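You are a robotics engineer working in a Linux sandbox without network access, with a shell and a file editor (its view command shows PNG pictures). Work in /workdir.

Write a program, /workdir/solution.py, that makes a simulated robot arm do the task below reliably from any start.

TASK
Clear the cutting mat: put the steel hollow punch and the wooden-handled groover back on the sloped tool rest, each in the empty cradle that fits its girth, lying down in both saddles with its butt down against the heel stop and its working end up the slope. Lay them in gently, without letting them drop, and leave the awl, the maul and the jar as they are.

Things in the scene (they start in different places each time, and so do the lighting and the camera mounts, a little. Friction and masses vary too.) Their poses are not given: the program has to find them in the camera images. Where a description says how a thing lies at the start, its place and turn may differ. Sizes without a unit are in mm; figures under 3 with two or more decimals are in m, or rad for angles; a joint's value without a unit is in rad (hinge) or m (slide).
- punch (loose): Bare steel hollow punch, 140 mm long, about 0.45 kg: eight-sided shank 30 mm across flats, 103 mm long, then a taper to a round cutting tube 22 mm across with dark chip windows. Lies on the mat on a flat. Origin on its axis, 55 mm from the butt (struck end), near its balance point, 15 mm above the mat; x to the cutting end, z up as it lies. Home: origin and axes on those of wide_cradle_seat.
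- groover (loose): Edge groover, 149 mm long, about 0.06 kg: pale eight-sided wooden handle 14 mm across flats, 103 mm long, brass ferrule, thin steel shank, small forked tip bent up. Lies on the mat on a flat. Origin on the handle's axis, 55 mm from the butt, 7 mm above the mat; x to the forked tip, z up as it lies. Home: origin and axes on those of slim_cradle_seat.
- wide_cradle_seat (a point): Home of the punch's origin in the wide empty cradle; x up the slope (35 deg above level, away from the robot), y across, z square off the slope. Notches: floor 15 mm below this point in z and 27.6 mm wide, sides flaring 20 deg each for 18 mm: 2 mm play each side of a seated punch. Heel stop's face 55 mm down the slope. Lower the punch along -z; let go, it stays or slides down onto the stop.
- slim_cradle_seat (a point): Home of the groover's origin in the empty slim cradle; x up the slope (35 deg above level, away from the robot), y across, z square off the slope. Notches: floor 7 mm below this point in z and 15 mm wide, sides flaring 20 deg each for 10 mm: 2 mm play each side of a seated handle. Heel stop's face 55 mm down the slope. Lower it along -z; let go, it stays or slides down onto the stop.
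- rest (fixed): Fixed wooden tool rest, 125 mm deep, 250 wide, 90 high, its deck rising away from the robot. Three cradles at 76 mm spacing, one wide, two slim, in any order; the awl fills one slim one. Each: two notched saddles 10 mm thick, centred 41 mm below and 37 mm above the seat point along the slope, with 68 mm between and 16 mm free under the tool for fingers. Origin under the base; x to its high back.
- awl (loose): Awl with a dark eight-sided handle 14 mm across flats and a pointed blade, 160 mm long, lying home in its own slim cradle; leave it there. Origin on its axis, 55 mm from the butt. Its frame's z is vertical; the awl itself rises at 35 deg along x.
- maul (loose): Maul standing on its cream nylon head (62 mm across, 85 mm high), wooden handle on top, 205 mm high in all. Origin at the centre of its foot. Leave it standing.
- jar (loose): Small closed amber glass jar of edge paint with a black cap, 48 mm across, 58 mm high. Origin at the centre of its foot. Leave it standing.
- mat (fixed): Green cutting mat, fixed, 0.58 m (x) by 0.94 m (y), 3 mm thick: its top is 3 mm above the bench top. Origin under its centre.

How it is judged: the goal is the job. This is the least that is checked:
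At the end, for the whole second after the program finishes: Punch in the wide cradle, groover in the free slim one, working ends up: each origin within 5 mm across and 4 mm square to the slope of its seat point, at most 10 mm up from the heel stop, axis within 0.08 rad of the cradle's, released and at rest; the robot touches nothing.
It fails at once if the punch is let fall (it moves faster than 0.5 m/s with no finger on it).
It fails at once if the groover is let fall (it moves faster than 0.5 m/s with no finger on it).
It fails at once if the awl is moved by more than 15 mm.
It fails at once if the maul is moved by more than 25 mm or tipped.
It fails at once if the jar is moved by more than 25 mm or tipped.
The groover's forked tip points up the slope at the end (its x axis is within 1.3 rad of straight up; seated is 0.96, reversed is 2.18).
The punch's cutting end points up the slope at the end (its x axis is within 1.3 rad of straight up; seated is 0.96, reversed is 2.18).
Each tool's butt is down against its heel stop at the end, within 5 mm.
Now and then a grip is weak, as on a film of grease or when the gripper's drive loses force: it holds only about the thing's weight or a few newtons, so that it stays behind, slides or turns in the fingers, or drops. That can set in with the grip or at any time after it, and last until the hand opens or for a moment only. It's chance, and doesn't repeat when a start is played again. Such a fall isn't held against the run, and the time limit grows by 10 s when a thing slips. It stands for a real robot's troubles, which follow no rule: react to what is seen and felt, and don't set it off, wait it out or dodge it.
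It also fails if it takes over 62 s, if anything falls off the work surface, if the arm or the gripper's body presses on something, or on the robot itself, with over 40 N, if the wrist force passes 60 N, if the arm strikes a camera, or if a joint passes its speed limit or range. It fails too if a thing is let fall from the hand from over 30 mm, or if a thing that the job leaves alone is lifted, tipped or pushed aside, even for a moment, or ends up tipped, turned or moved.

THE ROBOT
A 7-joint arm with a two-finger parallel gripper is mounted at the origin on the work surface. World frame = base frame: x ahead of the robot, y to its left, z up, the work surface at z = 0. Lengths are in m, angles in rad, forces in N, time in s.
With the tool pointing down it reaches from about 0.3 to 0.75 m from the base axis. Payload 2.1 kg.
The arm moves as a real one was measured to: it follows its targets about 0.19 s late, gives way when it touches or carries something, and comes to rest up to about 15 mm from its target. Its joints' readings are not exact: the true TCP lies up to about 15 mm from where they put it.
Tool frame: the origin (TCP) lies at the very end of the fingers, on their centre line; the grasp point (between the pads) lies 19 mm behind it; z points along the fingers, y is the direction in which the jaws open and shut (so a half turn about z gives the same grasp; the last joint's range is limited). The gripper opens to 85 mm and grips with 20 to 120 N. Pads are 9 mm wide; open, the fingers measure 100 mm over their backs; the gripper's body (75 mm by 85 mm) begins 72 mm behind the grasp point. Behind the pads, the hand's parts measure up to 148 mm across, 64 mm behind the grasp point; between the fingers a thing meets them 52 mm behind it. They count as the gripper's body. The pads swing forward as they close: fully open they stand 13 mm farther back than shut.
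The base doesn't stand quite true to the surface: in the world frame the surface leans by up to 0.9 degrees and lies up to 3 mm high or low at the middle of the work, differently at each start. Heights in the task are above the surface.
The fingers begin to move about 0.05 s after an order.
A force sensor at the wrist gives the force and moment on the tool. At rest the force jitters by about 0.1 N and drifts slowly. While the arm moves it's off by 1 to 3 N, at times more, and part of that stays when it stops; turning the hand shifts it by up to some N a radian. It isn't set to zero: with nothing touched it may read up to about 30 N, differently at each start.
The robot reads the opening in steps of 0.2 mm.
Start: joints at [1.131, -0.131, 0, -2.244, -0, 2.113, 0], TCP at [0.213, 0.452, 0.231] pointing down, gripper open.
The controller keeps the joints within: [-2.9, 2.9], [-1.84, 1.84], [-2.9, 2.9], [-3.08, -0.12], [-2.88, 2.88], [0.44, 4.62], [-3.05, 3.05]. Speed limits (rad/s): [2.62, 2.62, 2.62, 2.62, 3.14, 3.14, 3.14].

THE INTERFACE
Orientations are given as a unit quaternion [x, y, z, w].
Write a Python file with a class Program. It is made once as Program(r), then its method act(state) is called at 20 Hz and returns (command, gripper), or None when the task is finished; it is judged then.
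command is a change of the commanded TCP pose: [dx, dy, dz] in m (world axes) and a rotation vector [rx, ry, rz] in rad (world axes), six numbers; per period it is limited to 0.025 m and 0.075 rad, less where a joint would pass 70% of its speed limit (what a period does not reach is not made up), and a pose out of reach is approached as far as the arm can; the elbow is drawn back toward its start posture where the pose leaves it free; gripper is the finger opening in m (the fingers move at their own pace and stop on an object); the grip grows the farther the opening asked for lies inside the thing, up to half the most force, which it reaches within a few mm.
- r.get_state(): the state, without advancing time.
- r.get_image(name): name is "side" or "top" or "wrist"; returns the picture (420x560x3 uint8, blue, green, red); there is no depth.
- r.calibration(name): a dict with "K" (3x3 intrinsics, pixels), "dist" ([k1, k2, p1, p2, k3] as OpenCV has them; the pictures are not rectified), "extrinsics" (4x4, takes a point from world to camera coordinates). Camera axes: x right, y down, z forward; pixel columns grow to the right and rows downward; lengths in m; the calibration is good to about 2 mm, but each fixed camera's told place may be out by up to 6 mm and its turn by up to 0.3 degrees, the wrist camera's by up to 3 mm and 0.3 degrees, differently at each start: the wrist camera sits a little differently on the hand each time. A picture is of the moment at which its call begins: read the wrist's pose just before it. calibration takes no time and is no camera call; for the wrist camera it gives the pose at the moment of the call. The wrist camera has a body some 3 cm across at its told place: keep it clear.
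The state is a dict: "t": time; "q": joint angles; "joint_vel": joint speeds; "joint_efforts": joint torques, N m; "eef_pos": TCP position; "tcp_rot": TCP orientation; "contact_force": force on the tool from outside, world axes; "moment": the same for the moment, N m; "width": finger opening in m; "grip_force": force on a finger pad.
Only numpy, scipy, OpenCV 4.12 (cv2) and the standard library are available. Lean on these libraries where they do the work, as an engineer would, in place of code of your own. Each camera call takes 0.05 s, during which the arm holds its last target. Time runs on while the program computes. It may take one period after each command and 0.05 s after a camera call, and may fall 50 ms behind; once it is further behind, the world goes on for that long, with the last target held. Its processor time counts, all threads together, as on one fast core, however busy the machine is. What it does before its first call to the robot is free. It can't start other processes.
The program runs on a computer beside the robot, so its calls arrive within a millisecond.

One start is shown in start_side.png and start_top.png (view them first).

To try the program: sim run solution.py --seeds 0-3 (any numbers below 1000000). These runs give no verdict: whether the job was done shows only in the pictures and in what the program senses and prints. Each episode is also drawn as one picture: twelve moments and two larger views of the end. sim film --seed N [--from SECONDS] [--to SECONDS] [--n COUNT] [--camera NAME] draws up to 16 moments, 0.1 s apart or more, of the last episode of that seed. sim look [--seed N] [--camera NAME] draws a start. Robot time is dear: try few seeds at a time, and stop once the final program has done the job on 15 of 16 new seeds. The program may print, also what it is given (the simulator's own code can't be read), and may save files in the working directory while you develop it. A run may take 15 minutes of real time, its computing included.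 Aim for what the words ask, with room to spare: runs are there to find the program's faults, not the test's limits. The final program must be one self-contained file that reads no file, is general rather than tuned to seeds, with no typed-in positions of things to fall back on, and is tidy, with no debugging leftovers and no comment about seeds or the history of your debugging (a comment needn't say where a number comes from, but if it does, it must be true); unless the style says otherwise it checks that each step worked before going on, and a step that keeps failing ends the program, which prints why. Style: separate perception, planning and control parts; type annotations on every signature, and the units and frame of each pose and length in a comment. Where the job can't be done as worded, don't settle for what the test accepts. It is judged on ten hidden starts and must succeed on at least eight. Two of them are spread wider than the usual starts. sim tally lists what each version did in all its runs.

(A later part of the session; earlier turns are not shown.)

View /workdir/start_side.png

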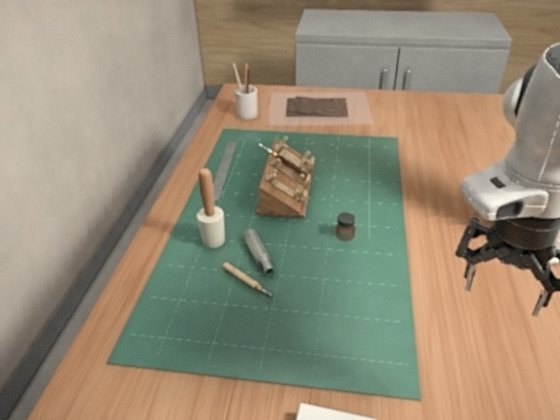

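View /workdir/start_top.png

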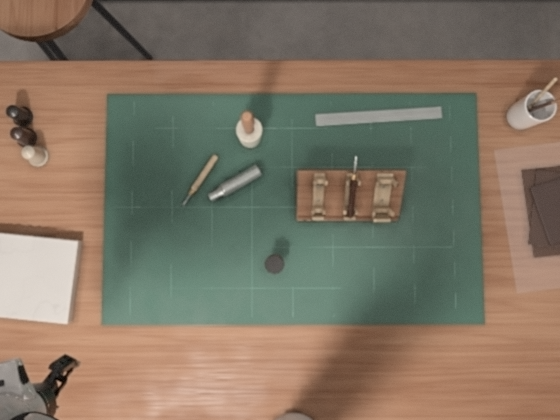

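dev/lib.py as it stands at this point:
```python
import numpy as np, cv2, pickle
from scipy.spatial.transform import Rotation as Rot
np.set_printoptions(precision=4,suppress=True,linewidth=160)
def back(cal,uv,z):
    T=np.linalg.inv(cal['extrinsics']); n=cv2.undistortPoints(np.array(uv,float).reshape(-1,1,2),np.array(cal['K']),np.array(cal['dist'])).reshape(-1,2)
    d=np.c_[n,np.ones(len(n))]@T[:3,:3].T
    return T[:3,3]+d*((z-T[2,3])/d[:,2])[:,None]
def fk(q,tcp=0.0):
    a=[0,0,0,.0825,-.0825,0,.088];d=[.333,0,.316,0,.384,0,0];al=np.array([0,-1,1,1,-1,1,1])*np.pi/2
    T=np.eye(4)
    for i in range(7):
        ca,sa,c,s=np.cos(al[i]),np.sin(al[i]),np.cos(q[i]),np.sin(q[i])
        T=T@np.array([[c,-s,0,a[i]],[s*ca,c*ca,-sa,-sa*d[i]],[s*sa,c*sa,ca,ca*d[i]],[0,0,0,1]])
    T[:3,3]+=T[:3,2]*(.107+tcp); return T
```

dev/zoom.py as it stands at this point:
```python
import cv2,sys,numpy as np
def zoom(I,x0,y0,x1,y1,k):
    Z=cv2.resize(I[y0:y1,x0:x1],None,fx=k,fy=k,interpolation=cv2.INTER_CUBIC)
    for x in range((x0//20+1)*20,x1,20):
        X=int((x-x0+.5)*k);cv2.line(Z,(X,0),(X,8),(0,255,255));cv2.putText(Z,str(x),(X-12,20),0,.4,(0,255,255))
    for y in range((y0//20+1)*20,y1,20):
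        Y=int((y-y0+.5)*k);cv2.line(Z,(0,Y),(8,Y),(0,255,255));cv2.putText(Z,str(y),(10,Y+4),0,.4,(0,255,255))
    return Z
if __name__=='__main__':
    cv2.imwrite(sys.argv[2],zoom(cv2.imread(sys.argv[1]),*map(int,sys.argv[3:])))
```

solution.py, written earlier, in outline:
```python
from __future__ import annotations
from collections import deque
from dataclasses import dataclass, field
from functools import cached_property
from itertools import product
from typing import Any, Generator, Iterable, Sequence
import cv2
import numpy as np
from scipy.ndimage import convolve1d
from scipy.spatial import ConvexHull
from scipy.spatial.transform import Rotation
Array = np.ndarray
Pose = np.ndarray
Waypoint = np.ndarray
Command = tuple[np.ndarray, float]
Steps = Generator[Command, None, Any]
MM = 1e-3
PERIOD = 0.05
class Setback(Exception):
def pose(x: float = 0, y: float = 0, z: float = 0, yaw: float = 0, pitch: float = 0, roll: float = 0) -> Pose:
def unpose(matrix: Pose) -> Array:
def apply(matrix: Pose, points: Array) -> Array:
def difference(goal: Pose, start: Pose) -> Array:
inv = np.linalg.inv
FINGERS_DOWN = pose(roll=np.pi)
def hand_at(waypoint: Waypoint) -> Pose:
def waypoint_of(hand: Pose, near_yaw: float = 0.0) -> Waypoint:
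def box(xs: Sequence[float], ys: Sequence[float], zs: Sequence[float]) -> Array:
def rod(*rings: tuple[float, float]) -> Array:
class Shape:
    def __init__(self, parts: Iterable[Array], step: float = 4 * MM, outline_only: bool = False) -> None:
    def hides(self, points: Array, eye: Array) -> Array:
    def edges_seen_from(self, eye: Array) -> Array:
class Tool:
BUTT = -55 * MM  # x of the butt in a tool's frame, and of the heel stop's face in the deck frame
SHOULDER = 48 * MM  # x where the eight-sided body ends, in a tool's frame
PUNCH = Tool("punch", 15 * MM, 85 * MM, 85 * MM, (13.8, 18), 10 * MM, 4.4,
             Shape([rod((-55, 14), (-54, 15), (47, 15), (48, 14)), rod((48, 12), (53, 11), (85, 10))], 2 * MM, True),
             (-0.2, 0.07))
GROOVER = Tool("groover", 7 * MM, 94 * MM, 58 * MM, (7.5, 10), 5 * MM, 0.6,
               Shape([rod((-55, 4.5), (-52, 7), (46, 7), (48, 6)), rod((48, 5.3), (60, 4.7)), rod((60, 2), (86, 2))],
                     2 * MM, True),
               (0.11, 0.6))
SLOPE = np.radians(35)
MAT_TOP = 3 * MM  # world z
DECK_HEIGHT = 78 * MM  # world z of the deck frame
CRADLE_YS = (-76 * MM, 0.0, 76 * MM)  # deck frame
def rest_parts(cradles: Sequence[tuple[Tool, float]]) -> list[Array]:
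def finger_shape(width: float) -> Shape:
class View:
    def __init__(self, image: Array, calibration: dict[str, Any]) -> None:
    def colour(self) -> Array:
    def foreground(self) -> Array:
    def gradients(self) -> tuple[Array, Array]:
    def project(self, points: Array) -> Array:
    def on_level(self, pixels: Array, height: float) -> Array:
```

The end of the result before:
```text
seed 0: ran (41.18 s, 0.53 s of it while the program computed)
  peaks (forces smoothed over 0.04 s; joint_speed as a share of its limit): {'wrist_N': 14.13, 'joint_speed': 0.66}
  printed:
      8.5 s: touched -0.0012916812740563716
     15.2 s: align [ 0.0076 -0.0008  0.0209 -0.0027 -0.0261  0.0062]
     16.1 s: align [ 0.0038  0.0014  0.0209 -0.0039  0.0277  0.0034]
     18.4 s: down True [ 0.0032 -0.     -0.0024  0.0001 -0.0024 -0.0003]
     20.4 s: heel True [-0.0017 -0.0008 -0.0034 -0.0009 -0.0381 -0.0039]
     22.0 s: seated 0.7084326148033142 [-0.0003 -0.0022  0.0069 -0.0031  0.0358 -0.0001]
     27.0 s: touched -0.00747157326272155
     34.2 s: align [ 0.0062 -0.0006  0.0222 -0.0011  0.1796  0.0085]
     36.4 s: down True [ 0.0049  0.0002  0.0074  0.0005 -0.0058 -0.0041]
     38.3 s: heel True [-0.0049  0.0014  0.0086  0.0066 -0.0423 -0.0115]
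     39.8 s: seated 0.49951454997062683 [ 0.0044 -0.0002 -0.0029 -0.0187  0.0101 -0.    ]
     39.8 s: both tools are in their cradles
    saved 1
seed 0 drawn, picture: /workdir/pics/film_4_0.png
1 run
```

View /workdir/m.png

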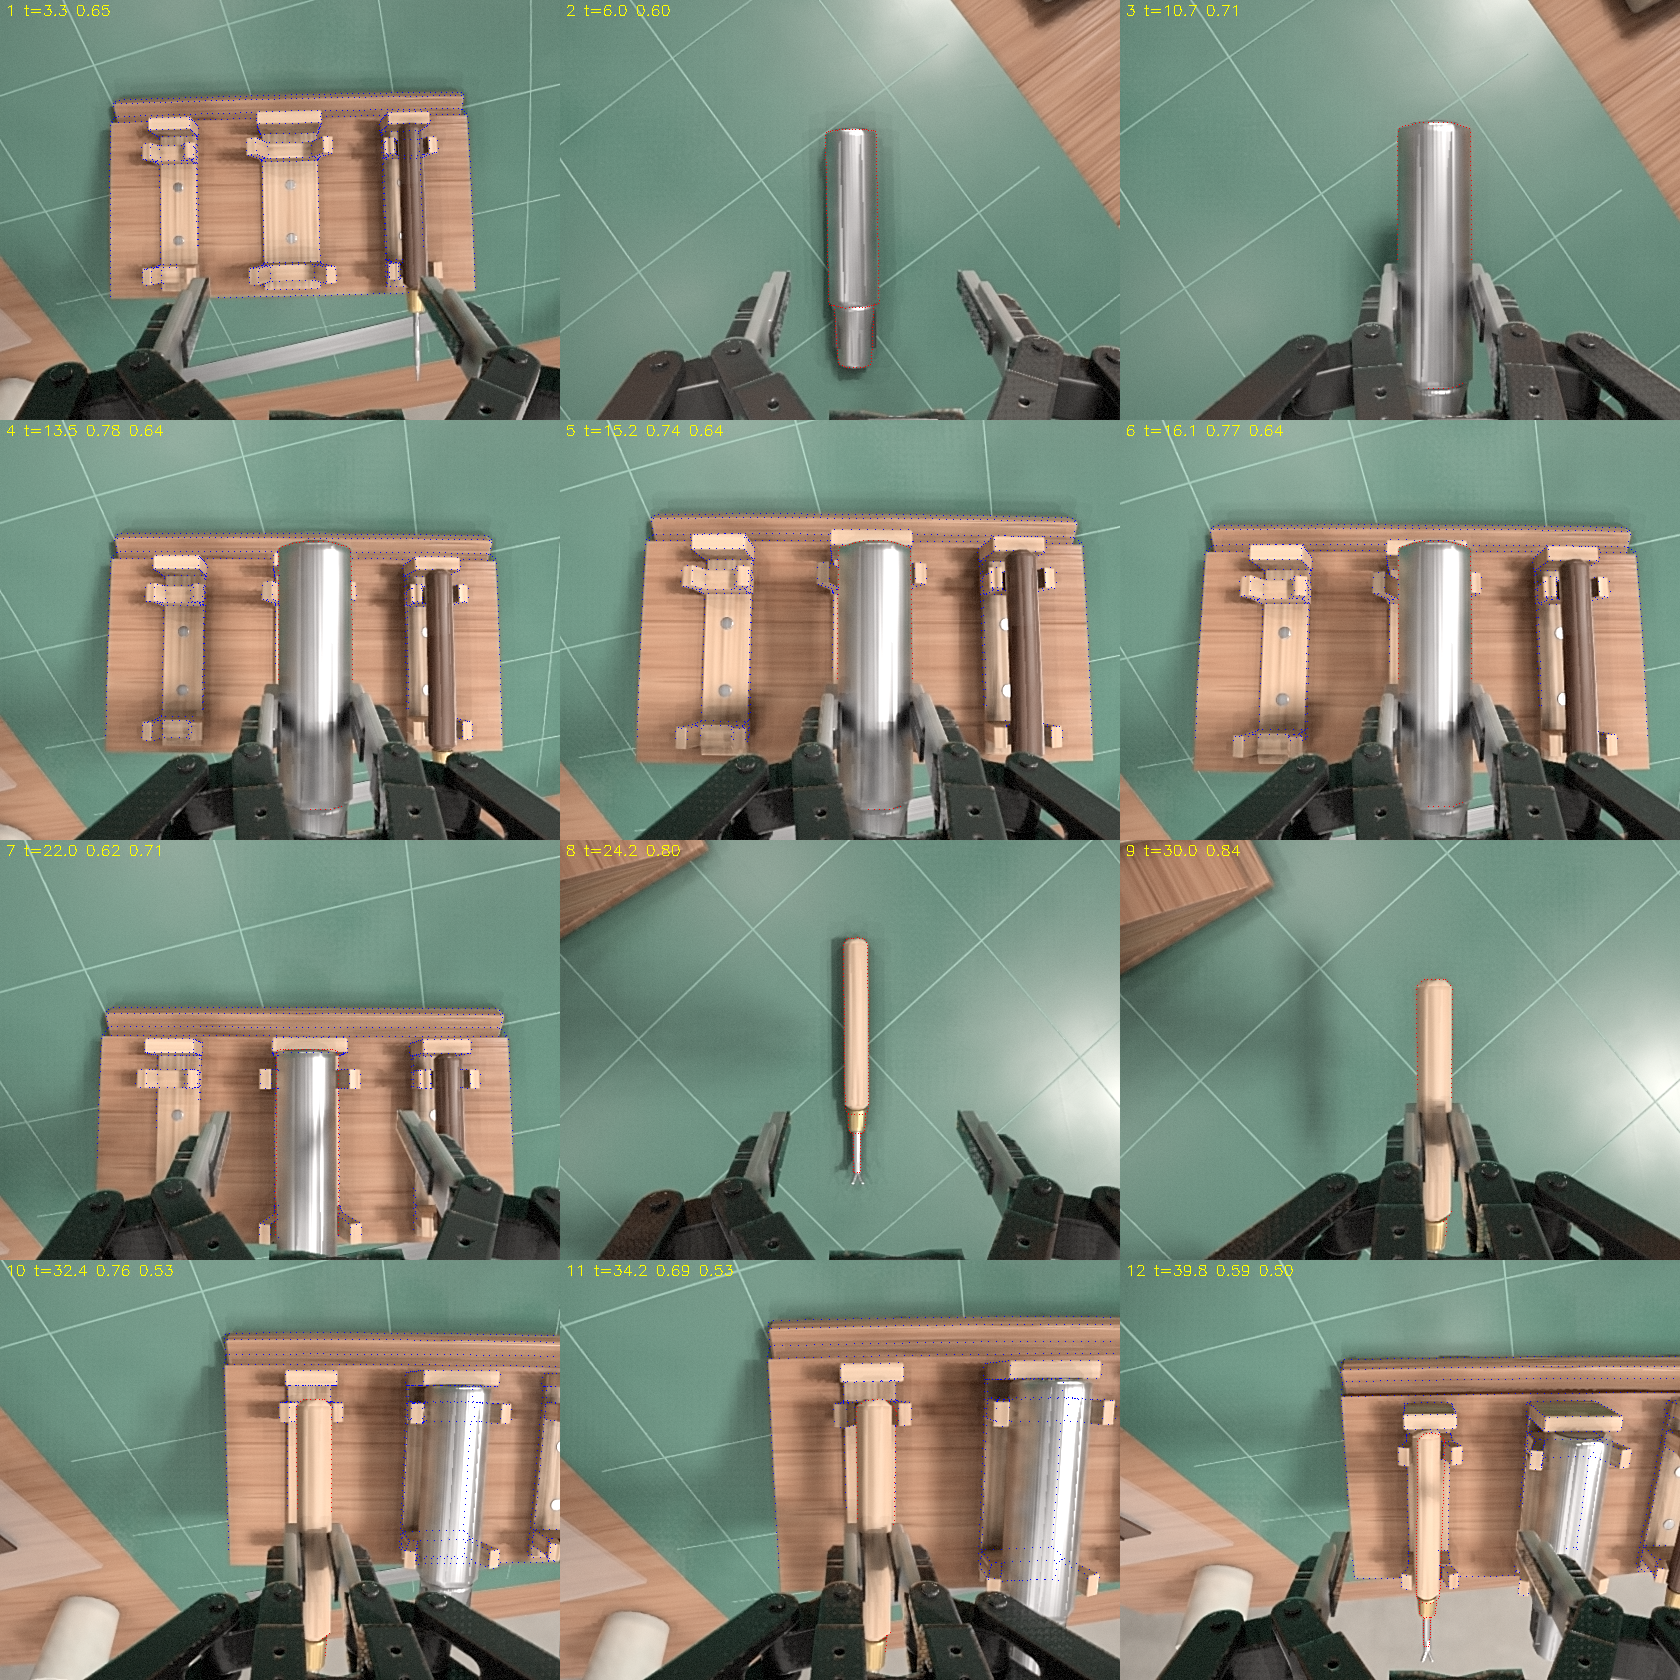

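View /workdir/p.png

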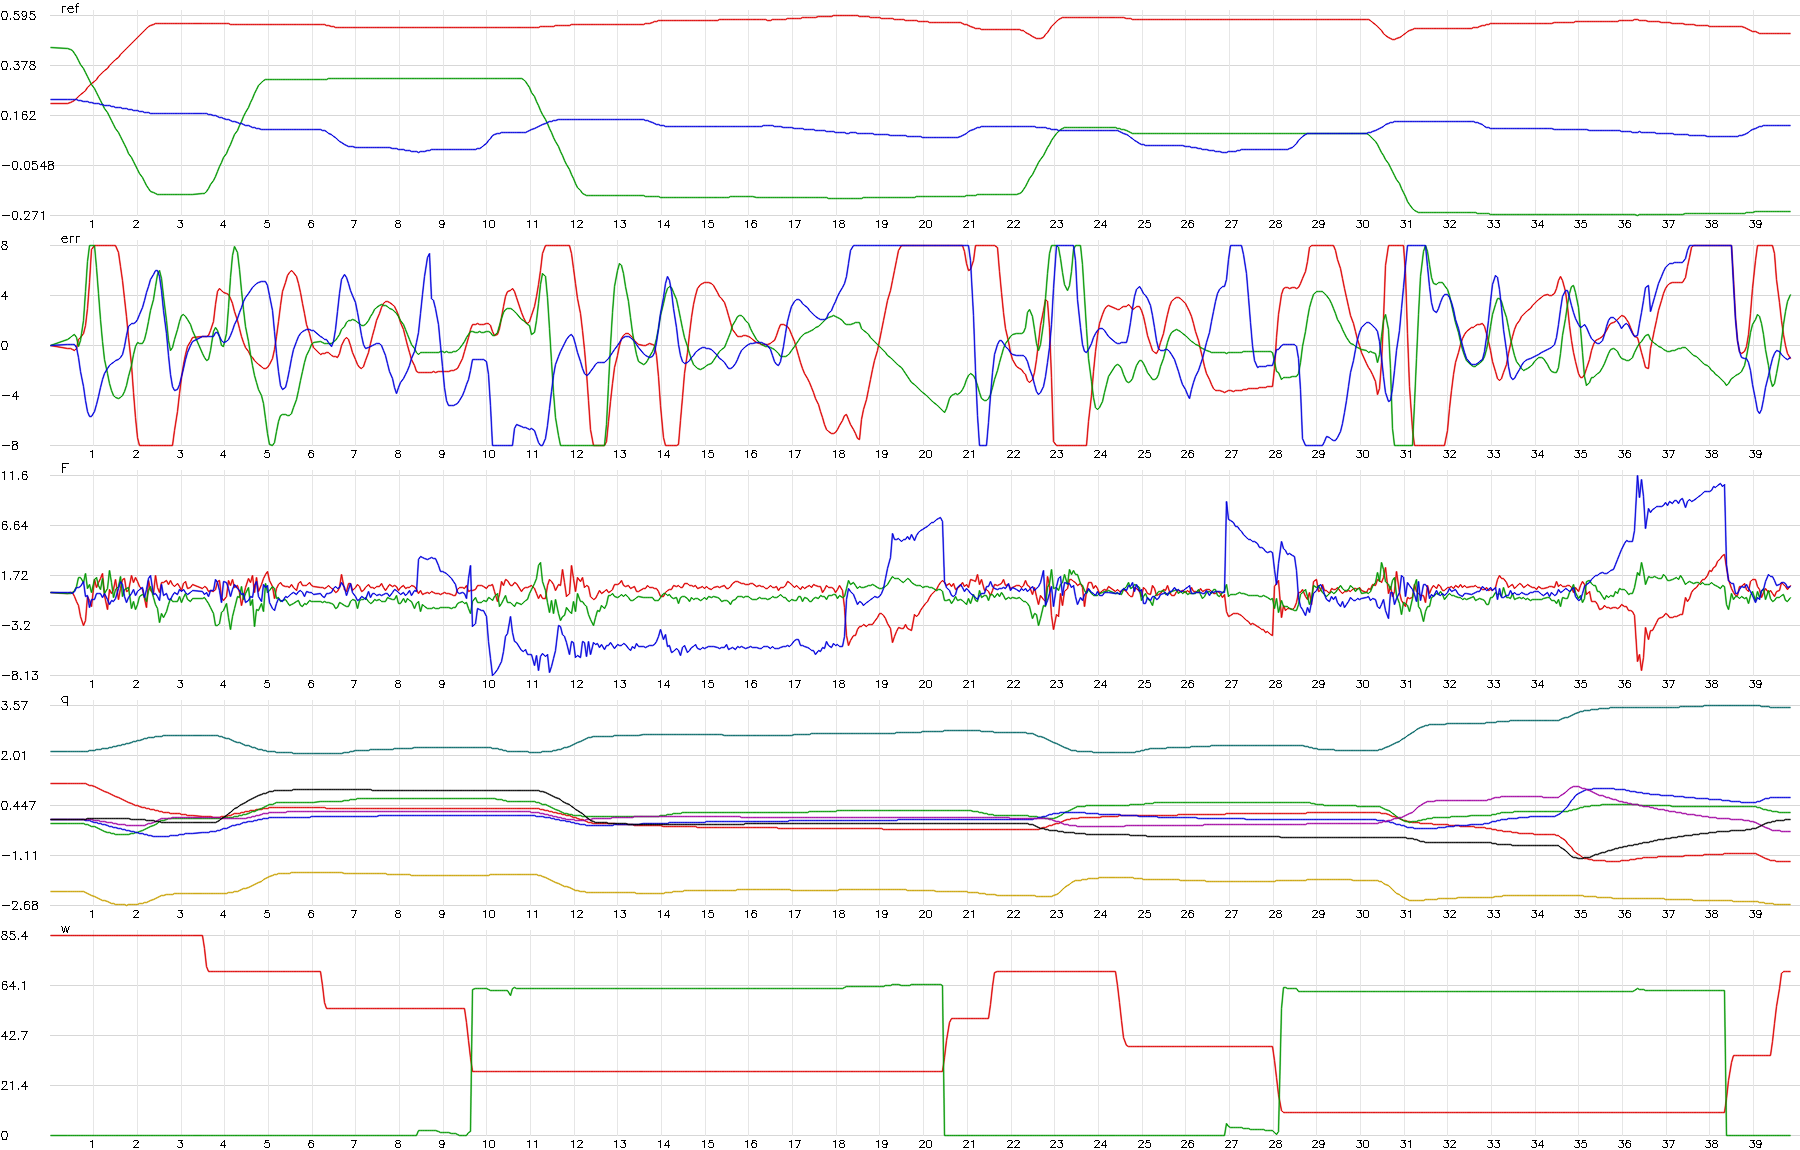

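```bash
cd /workdir; cat > dev/bias.py <<'E'
import sys;sys.path[:0]=['dev','.']
from lib import *
import solution as S
from zoom import zoom
log,views,fits,scene=pickle.load(open('data/runs/1.pkl','rb'))
def hand(st):
    H=S.pose(*st['eef_pos']);H[:3,:3]=Rot.from_quat(st['tcp_rot']).as_matrix();return H
def mk(i,mode):
    c,st,I,cal=views[i];v=S.View(I,cal);v.screens=[(S.finger_shape(st['width']),hand(st))]
    if mode:
        x=I.astype(np.float32)/255
        lab=cv2.cvtColor(cv2.GaussianBlur(x,(0,0),.8),cv2.COLOR_BGR2Lab)
        if mode==2: 
            y=cv2.GaussianBlur(x**2.2,(0,0),.8);w=np.dstack([y.mean(2)*.5,(y[...,2]-y[...,1])*.8,(y[...,1]-y[...,0])*.5])/(cv2.blur(y.mean(2),(21,21))[...,None]+.03)
        else: w=lab*np.float32([1,2.5,2.5])/(cv2.blur(lab[...,0],(21,21))[...,None]+16)
        v.__dict__['gradients']=(cv2.Sobel(w,-1,1,0,scale=.125),cv2.Sobel(w,-1,0,1,scale=.125))
    return v,hand(st)
for mode in (0,1,2):
  print('mode',mode)
  for i,tool in [(2,S.PUNCH),(8,S.GROOVER),(3,S.PUNCH),(4,S.PUNCH),(5,S.PUNCH),(6,S.PUNCH),(9,S.GROOVER),(10,S.GROOVER),(11,S.GROOVER),(7,S.PUNCH),(12,S.GROOVER)]:
    v,H=mk(i,mode);g=max([f[3] for f in fits if f[0]==i and f[1].outline_only],key=lambda m:m.score).placed
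    m=S.fit_edges(v,tool.shape,g,(.01,.01,.03,1e-4,.3,.1),3);m=S.fit_edges(v,tool.shape,m.placed,(.01,.01,.03,1e-4,.3,.1),2)
    if i in (2,8): e=S.unpose(m.placed)
    elif i in (7,12):
        f=[f for f in fits if f[0]==i and not f[1].outline_only][-1];v.screens=f[4]
        d=S.fit_edges(v,f[1],f[3].placed,(.008,)*3+(.02,)*3).placed;e=S.unpose(S.inv(d@S.pose(0,0 if i==7 else -.076,tool.radius))@m.placed)
    else: e=S.unpose(S.pose(pitch=np.radians(17))@S.FINGERS_DOWN@S.inv(H)@m.placed)
    print(i,tool.name,round(m.score,2),e[:3]*1e3,e[3:5])
cv2.imwrite('a.png',np.hstack([zoom(views[i][2],255,105,375,420,4) for i in (3,9,11)]))
for l in log:
    if 8<l[0]['t']<10.5 or 26.5<l[0]['t']<28.6: print(round(l[0]['t'],2),l[0]['eef_pos'][2].round(4),l[1][2].round(4),S.waypoint_of(hand(l[0]))[3:].round(3),l[0]['contact_force'].round(1),round(l[0]['width'],4))
E
python3 dev/bias.py
```

View /workdir/a.png

View /workdir/pics/film_4_0.png

```text
mode 0
2 punch 0.62 [539.0248 319.2855  23.3954] [-0.6133 -0.0574]
8 groover 0.8 [576.8749  81.732   30.598 ] [0.8458 0.1584]
3 punch 0.7 [-3.1098  0.4075  9.1048] [-0.0037 -0.1046]
4 punch 0.79 [-3.4652  0.8775  9.0091] [ 0.0011 -0.1229]
5 punch 0.74 [-3.5937  0.4809  9.7481] [-0.0036 -0.1272]
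6 punch 0.75 [-3.3584  0.5837  9.1159] [-0.004  -0.1205]
9 groover 0.83 [1.6441 0.9935 6.15  ] [0.0172 0.1889]
10 groover 0.76 [1.54   0.9108 5.3893] [0.0163 0.1753]
11 groover 0.69 [ 2.5896  0.6148 18.1602] [0.0211 0.3969]
7 punch 0.69 [ 0.3228 -2.3427 11.6664] [0.0011 0.0115]
12 groover 0.63 [ 16.1658   0.7966 -33.0933] [-0.0249 -0.3888]
mode 1
2 punch 0.61 [539.0779 319.1965  23.0826] [-0.6136 -0.0519]
8 groover 0.79 [576.5875  81.4216  25.9211] [0.8446 0.0955]
3 punch 0.7 [-3.0318  0.4256  9.3571] [-0.0034 -0.097 ]
4 punch 0.81 [-3.7295  0.8595  9.825 ] [ 0.0012 -0.1267]
5 punch 0.76 [-3.6445  0.485   9.9109] [-0.0054 -0.1153]
6 punch 0.76 [-3.6787  0.6518  9.8363] [-0.0036 -0.137 ]
9 groover 0.83 [1.7063 0.9175 6.2138] [0.0182 0.1925]
10 groover 0.71 [1.5796 0.843  5.6254] [0.0169 0.1816]
11 groover 0.62 [ 2.8279  0.5358 17.8309] [0.0218 0.3996]
7 punch 0.67 [ 0.3572 -2.214  10.7943] [-0.0028 -0.0168]
12 groover 0.54 [ 12.4332   0.1034 -29.3876] [-0.0402 -0.4644]
mode 2
2 punch 0.6 [539.0354 319.0229  22.5368] [-0.6193 -0.0516]
8 groover 0.77 [575.7718  80.6249  19.9747] [ 0.841  -0.1021]
3 punch 0.73 [-2.9559  0.4597  9.3313] [-0.0028 -0.087 ]
4 punch 0.83 [-3.7757  0.8963 10.0173] [ 0.0037 -0.1135]
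5 punch 0.75 [-3.6718  0.4857 10.2605] [-0.0046 -0.1103]
6 punch 0.77 [-3.6306  0.6907  9.8585] [-0.0023 -0.1221]
9 groover 0.79 [1.9462 0.6609 7.2325] [0.0173 0.2026]
10 groover 0.73 [1.6635 0.8741 5.7327] [0.0199 0.1896]
11 groover 0.61 [ 2.7597  0.6789 17.8344] [0.0286 0.4053]
7 punch 0.68 [ 0.4297 -2.1834 11.3523] [-0.0043 -0.034 ]
12 groover 0.57 [ 10.9338  -0.0509 -28.559 ] [-0.0456 -0.5324]
8.03 0.0168 0.0127 [-0.616  0.3    0.004] [  3.9   5.4 -11.1] 0.0539
8.08 0.0157 0.0112 [-0.616  0.299  0.004] [  4.1   6.  -11. ] 0.0539
8.13 0.0145 0.0097 [-0.616  0.299  0.004] [  3.8   5.6 -11.2] 0.0539
8.18 0.0134 0.0082 [-0.616  0.298  0.003] [  3.9   5.9 -11. ] 0.0539
8.23 0.0123 0.0067 [-0.616  0.298  0.003] [  3.9   5.7 -10.7] 0.0539
8.28 0.0113 0.0052 [-0.617  0.297  0.003] [  4.    5.6 -11.2] 0.0539
8.33 0.0104 0.0037 [-0.617  0.297  0.003] [  4.    5.  -10.7] 0.0539
8.38 0.0095 0.0022 [-0.617  0.296  0.003] [  3.7   5.5 -10.8] 0.0539
8.43 0.0089 0.0007 [-0.617  0.296  0.003] [ 3.3  5.6 -7.7] 0.0539
8.48 0.0089 0.0052 [-0.617  0.296  0.004] [ 3.5  4.6 -7.4] 0.0539
8.53 0.0089 0.0052 [-0.617  0.295  0.004] [ 3.2  5.3 -7.5] 0.0539
8.58 0.0089 0.0058 [-0.617  0.296  0.004] [ 3.3  5.1 -7.6] 0.0539
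8.63 0.0089 0.0069 [-0.616  0.296  0.004] [ 3.4  4.9 -7.7] 0.0539
8.68 0.0089 0.0087 [-0.617  0.296  0.004] [ 3.3  5.  -7.6] 0.0539
8.73 0.0089 0.0104 [-0.616  0.296  0.004] [ 3.5  5.  -7.5] 0.0539
8.78 0.0089 0.0121 [-0.616  0.295  0.004] [ 3.4  5.  -7.6] 0.0539
8.83 0.0089 0.0133 [-0.617  0.296  0.004] [ 3.3  4.9 -7.6] 0.0539
8.88 0.0089 0.0139 [-0.616  0.295  0.004] [ 3.3  5.  -8.2] 0.0539
8.93 0.009 0.0139 [-0.616  0.295  0.004] [ 3.2  5.1 -8.8] 0.0539
8.98 0.009 0.0139 [-0.616  0.295  0.004] [ 3.3  5.  -8.9] 0.0539
9.03 0.009 0.0139 [-0.616  0.295  0.004] [ 3.4  5.  -9. ] 0.0539
9.08 0.009 0.0139 [-0.616  0.295  0.004] [ 3.3  5.1 -9.1] 0.0539
9.13 0.009 0.0139 [-0.616  0.295  0.004] [ 3.3  5.  -9.2] 0.0539
9.18 0.009 0.0139 [-0.616  0.295  0.004] [ 3.2  5.  -9.5] 0.0539
9.23 0.0091 0.0139 [-0.616  0.295  0.004] [ 3.1  5.  -9.9] 0.0539
9.28 0.0091 0.0139 [-0.616  0.295  0.004] [  3.1   5.  -10.1] 0.0539
9.33 0.0092 0.0139 [-0.616  0.295  0.004] [  3.7   5.4 -10.9] 0.0539
9.38 0.0094 0.0139 [-0.616  0.295  0.005] [  3.9   5.6 -11.1] 0.0539
9.43 0.0098 0.0139 [-0.616  0.294  0.006] [  3.9   5.7 -10.9] 0.0539
9.48 0.0103 0.0139 [-0.616  0.294  0.007] [  3.8   5.5 -11. ] 0.0539
9.53 0.0107 0.0139 [-0.615  0.293  0.008] [  4.1   5.6 -11.5] 0.048
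9.58 0.0111 0.0139 [-0.615  0.293  0.009] [ 3.5  5.  -9.6] 0.0405
9.63 0.0118 0.0139 [-0.614  0.292  0.011] [ 3.6  4.5 -8.3] 0.0331
9.68 0.0127 0.0139 [-0.614  0.291  0.011] [  3.6   5.6 -14.3] 0.0273
9.73 0.0127 0.0139 [-0.613  0.291  0.011] [  3.7   6.1 -14. ] 0.0273
9.78 0.0127 0.0147 [-0.613  0.291  0.011] [  4.1   5.6 -12.5] 0.0273
9.83 0.0127 0.0172 [-0.613  0.291  0.011] [  4.    5.6 -12.6] 0.0273
9.88 0.0127 0.0222 [-0.613  0.291  0.011] [  4.1   5.6 -12.7] 0.0273
9.93 0.0127 0.0297 [-0.613  0.291  0.011] [  4.    5.7 -12.7] 0.0273
9.98 0.0128 0.0397 [-0.613  0.291  0.011] [  3.7   5.7 -13.3] 0.0273
10.03 0.0129 0.051 [-0.613  0.291  0.011] [  4.1   6.1 -15.8] 0.0273
10.08 0.0134 0.062 [-0.611  0.291  0.009] [  4.1   5.9 -17.5] 0.0273
10.13 0.0149 0.071 [-0.609  0.292  0.007] [  4.1   5.7 -19.1] 0.0273
10.18 0.0184 0.0775 [-0.607  0.294  0.005] [  3.5   6.2 -18.9] 0.0273
10.23 0.0243 0.0815 [-0.604  0.296  0.004] [  2.5   6.4 -18.5] 0.0273
10.28 0.0322 0.0834 [-0.601  0.297  0.004] [  3.2   5.2 -18.1] 0.0273
10.33 0.0415 0.0839 [-0.598  0.297  0.006] [  4.5   5.4 -17.7] 0.0273
10.38 0.0511 0.0839 [-0.596  0.297  0.009] [  4.1   5.8 -16.7] 0.0273
10.43 0.0599 0.0839 [-0.595  0.295  0.011] [  4.6   6.2 -15.3] 0.0273
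10.48 0.0671 0.0839 [-0.594  0.294  0.013] [  4.6   5.5 -14.9] 0.0273
26.53 0.0181 0.0099 [ 0.844  0.191 -0.001] [  3.7   6.7 -11.2] 0.038
26.58 0.0175 0.0084 [ 0.844  0.191 -0.001] [  3.5   6.4 -10.8] 0.038
26.63 0.0168 0.0069 [ 0.844  0.191 -0.001] [  3.3   6.8 -10.9] 0.038
26.68 0.0161 0.0054 [ 0.843  0.191 -0.002] [  3.3   6.8 -10.8] 0.038
26.73 0.0152 0.0039 [ 0.843  0.191 -0.002] [  3.5   6.3 -10.8] 0.038
26.78 0.0141 0.0024 [ 0.843  0.19  -0.002] [  3.4   6.2 -10.9] 0.038
26.83 0.0128 0.0009 [ 0.843  0.19  -0.001] [  2.9   6.5 -10.9] 0.038
26.88 0.0113 -0.0006 [ 0.843  0.191 -0.001] [  3.2   6.7 -10.9] 0.038
26.93 0.0103 -0.0021 [ 0.843  0.19  -0.002] [ 1.5  7.3 -2. ] 0.038
26.98 0.0104 0.0024 [ 0.843  0.19  -0.002] [ 1.   6.1 -3.7] 0.038
27.03 0.0104 0.0024 [ 0.843  0.191 -0.002] [ 1.2  6.3 -3.8] 0.038
27.08 0.0104 0.0031 [ 0.843  0.191 -0.002] [ 1.4  6.4 -4.1] 0.038
27.13 0.0105 0.0044 [ 0.842  0.191 -0.002] [ 1.3  6.3 -4.4] 0.038
27.18 0.0105 0.0064 [ 0.842  0.191 -0.003] [ 1.3  6.4 -4.4] 0.038
27.23 0.0105 0.0084 [ 0.842  0.191 -0.002] [ 1.3  6.5 -4.7] 0.038
27.28 0.0105 0.0104 [ 0.842  0.191 -0.002] [ 1.2  6.4 -4.9] 0.038
27.33 0.0106 0.0118 [ 0.842  0.191 -0.002] [ 1.   6.4 -5.3] 0.038
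27.38 0.0106 0.0124 [ 0.842  0.19  -0.002] [ 0.6  6.3 -5.5] 0.038
27.43 0.0106 0.0124 [ 0.842  0.19  -0.002] [ 0.6  6.2 -5.7] 0.038
27.48 0.0106 0.0124 [ 0.842  0.19  -0.001] [ 0.3  6.3 -5.8] 0.038
27.53 0.0107 0.0124 [ 0.842  0.19  -0.001] [ 0.3  6.2 -5.9] 0.038
27.58 0.0107 0.0124 [ 0.842  0.19  -0.001] [ 0.2  6.2 -6. ] 0.038
27.63 0.0107 0.0124 [ 0.842  0.19  -0.   ] [ 0.1  6.3 -6.1] 0.038
27.68 0.0107 0.0124 [ 0.842  0.189 -0.   ] [-0.1  6.1 -6.5] 0.038
27.73 0.0107 0.0124 [ 0.843  0.189 -0.   ] [-0.2  6.1 -6.6] 0.038
27.78 0.0107 0.0124 [ 0.843  0.189 -0.   ] [-0.3  6.2 -6.6] 0.038
27.83 0.0108 0.0124 [0.843 0.19  0.   ] [-0.5  6.2 -6.9] 0.038
27.88 0.0108 0.0124 [0.843 0.19  0.   ] [-0.5  6.  -7. ] 0.038
27.93 0.0108 0.0124 [0.843 0.191 0.001] [-0.8  5.9 -6.9] 0.038
27.98 0.0108 0.0124 [0.843 0.192 0.001] [-0.8  5.9 -7. ] 0.038
28.03 0.0114 0.0124 [ 0.842  0.191 -0.001] [ 3.9  4.9 -8.7] 0.032
28.08 0.0121 0.0124 [ 0.843  0.189 -0.003] [  4.3   5.9 -10.1] 0.0246
28.13 0.0121 0.0124 [ 0.843  0.188 -0.004] [ 4.6  4.5 -8.1] 0.0172
28.18 0.0124 0.0124 [ 0.843  0.187 -0.006] [ 0.9  5.7 -5.9] 0.0103
28.23 0.0125 0.0124 [ 0.843  0.187 -0.005] [ 2.1  5.2 -6.6] 0.0098
28.28 0.0125 0.0124 [ 0.844  0.187 -0.005] [ 1.7  5.1 -6.8] 0.0098
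28.33 0.0125 0.0133 [ 0.844  0.187 -0.006] [ 1.8  5.2 -7.2] 0.0098
28.38 0.0125 0.0158 [ 0.844  0.187 -0.006] [ 1.9  5.  -7.1] 0.0098
28.43 0.0125 0.0208 [ 0.844  0.187 -0.006] [ 1.8  4.9 -7.3] 0.0098
28.48 0.0125 0.0283 [ 0.844  0.188 -0.006] [ 1.9  4.7 -7.4] 0.0098
28.53 0.0125 0.0383 [ 0.844  0.188 -0.007] [ 2.4  4.8 -8.7] 0.0098
28.58 0.0127 0.0496 [ 0.845  0.188 -0.007] [  3.4   5.4 -11.4] 0.0098
```

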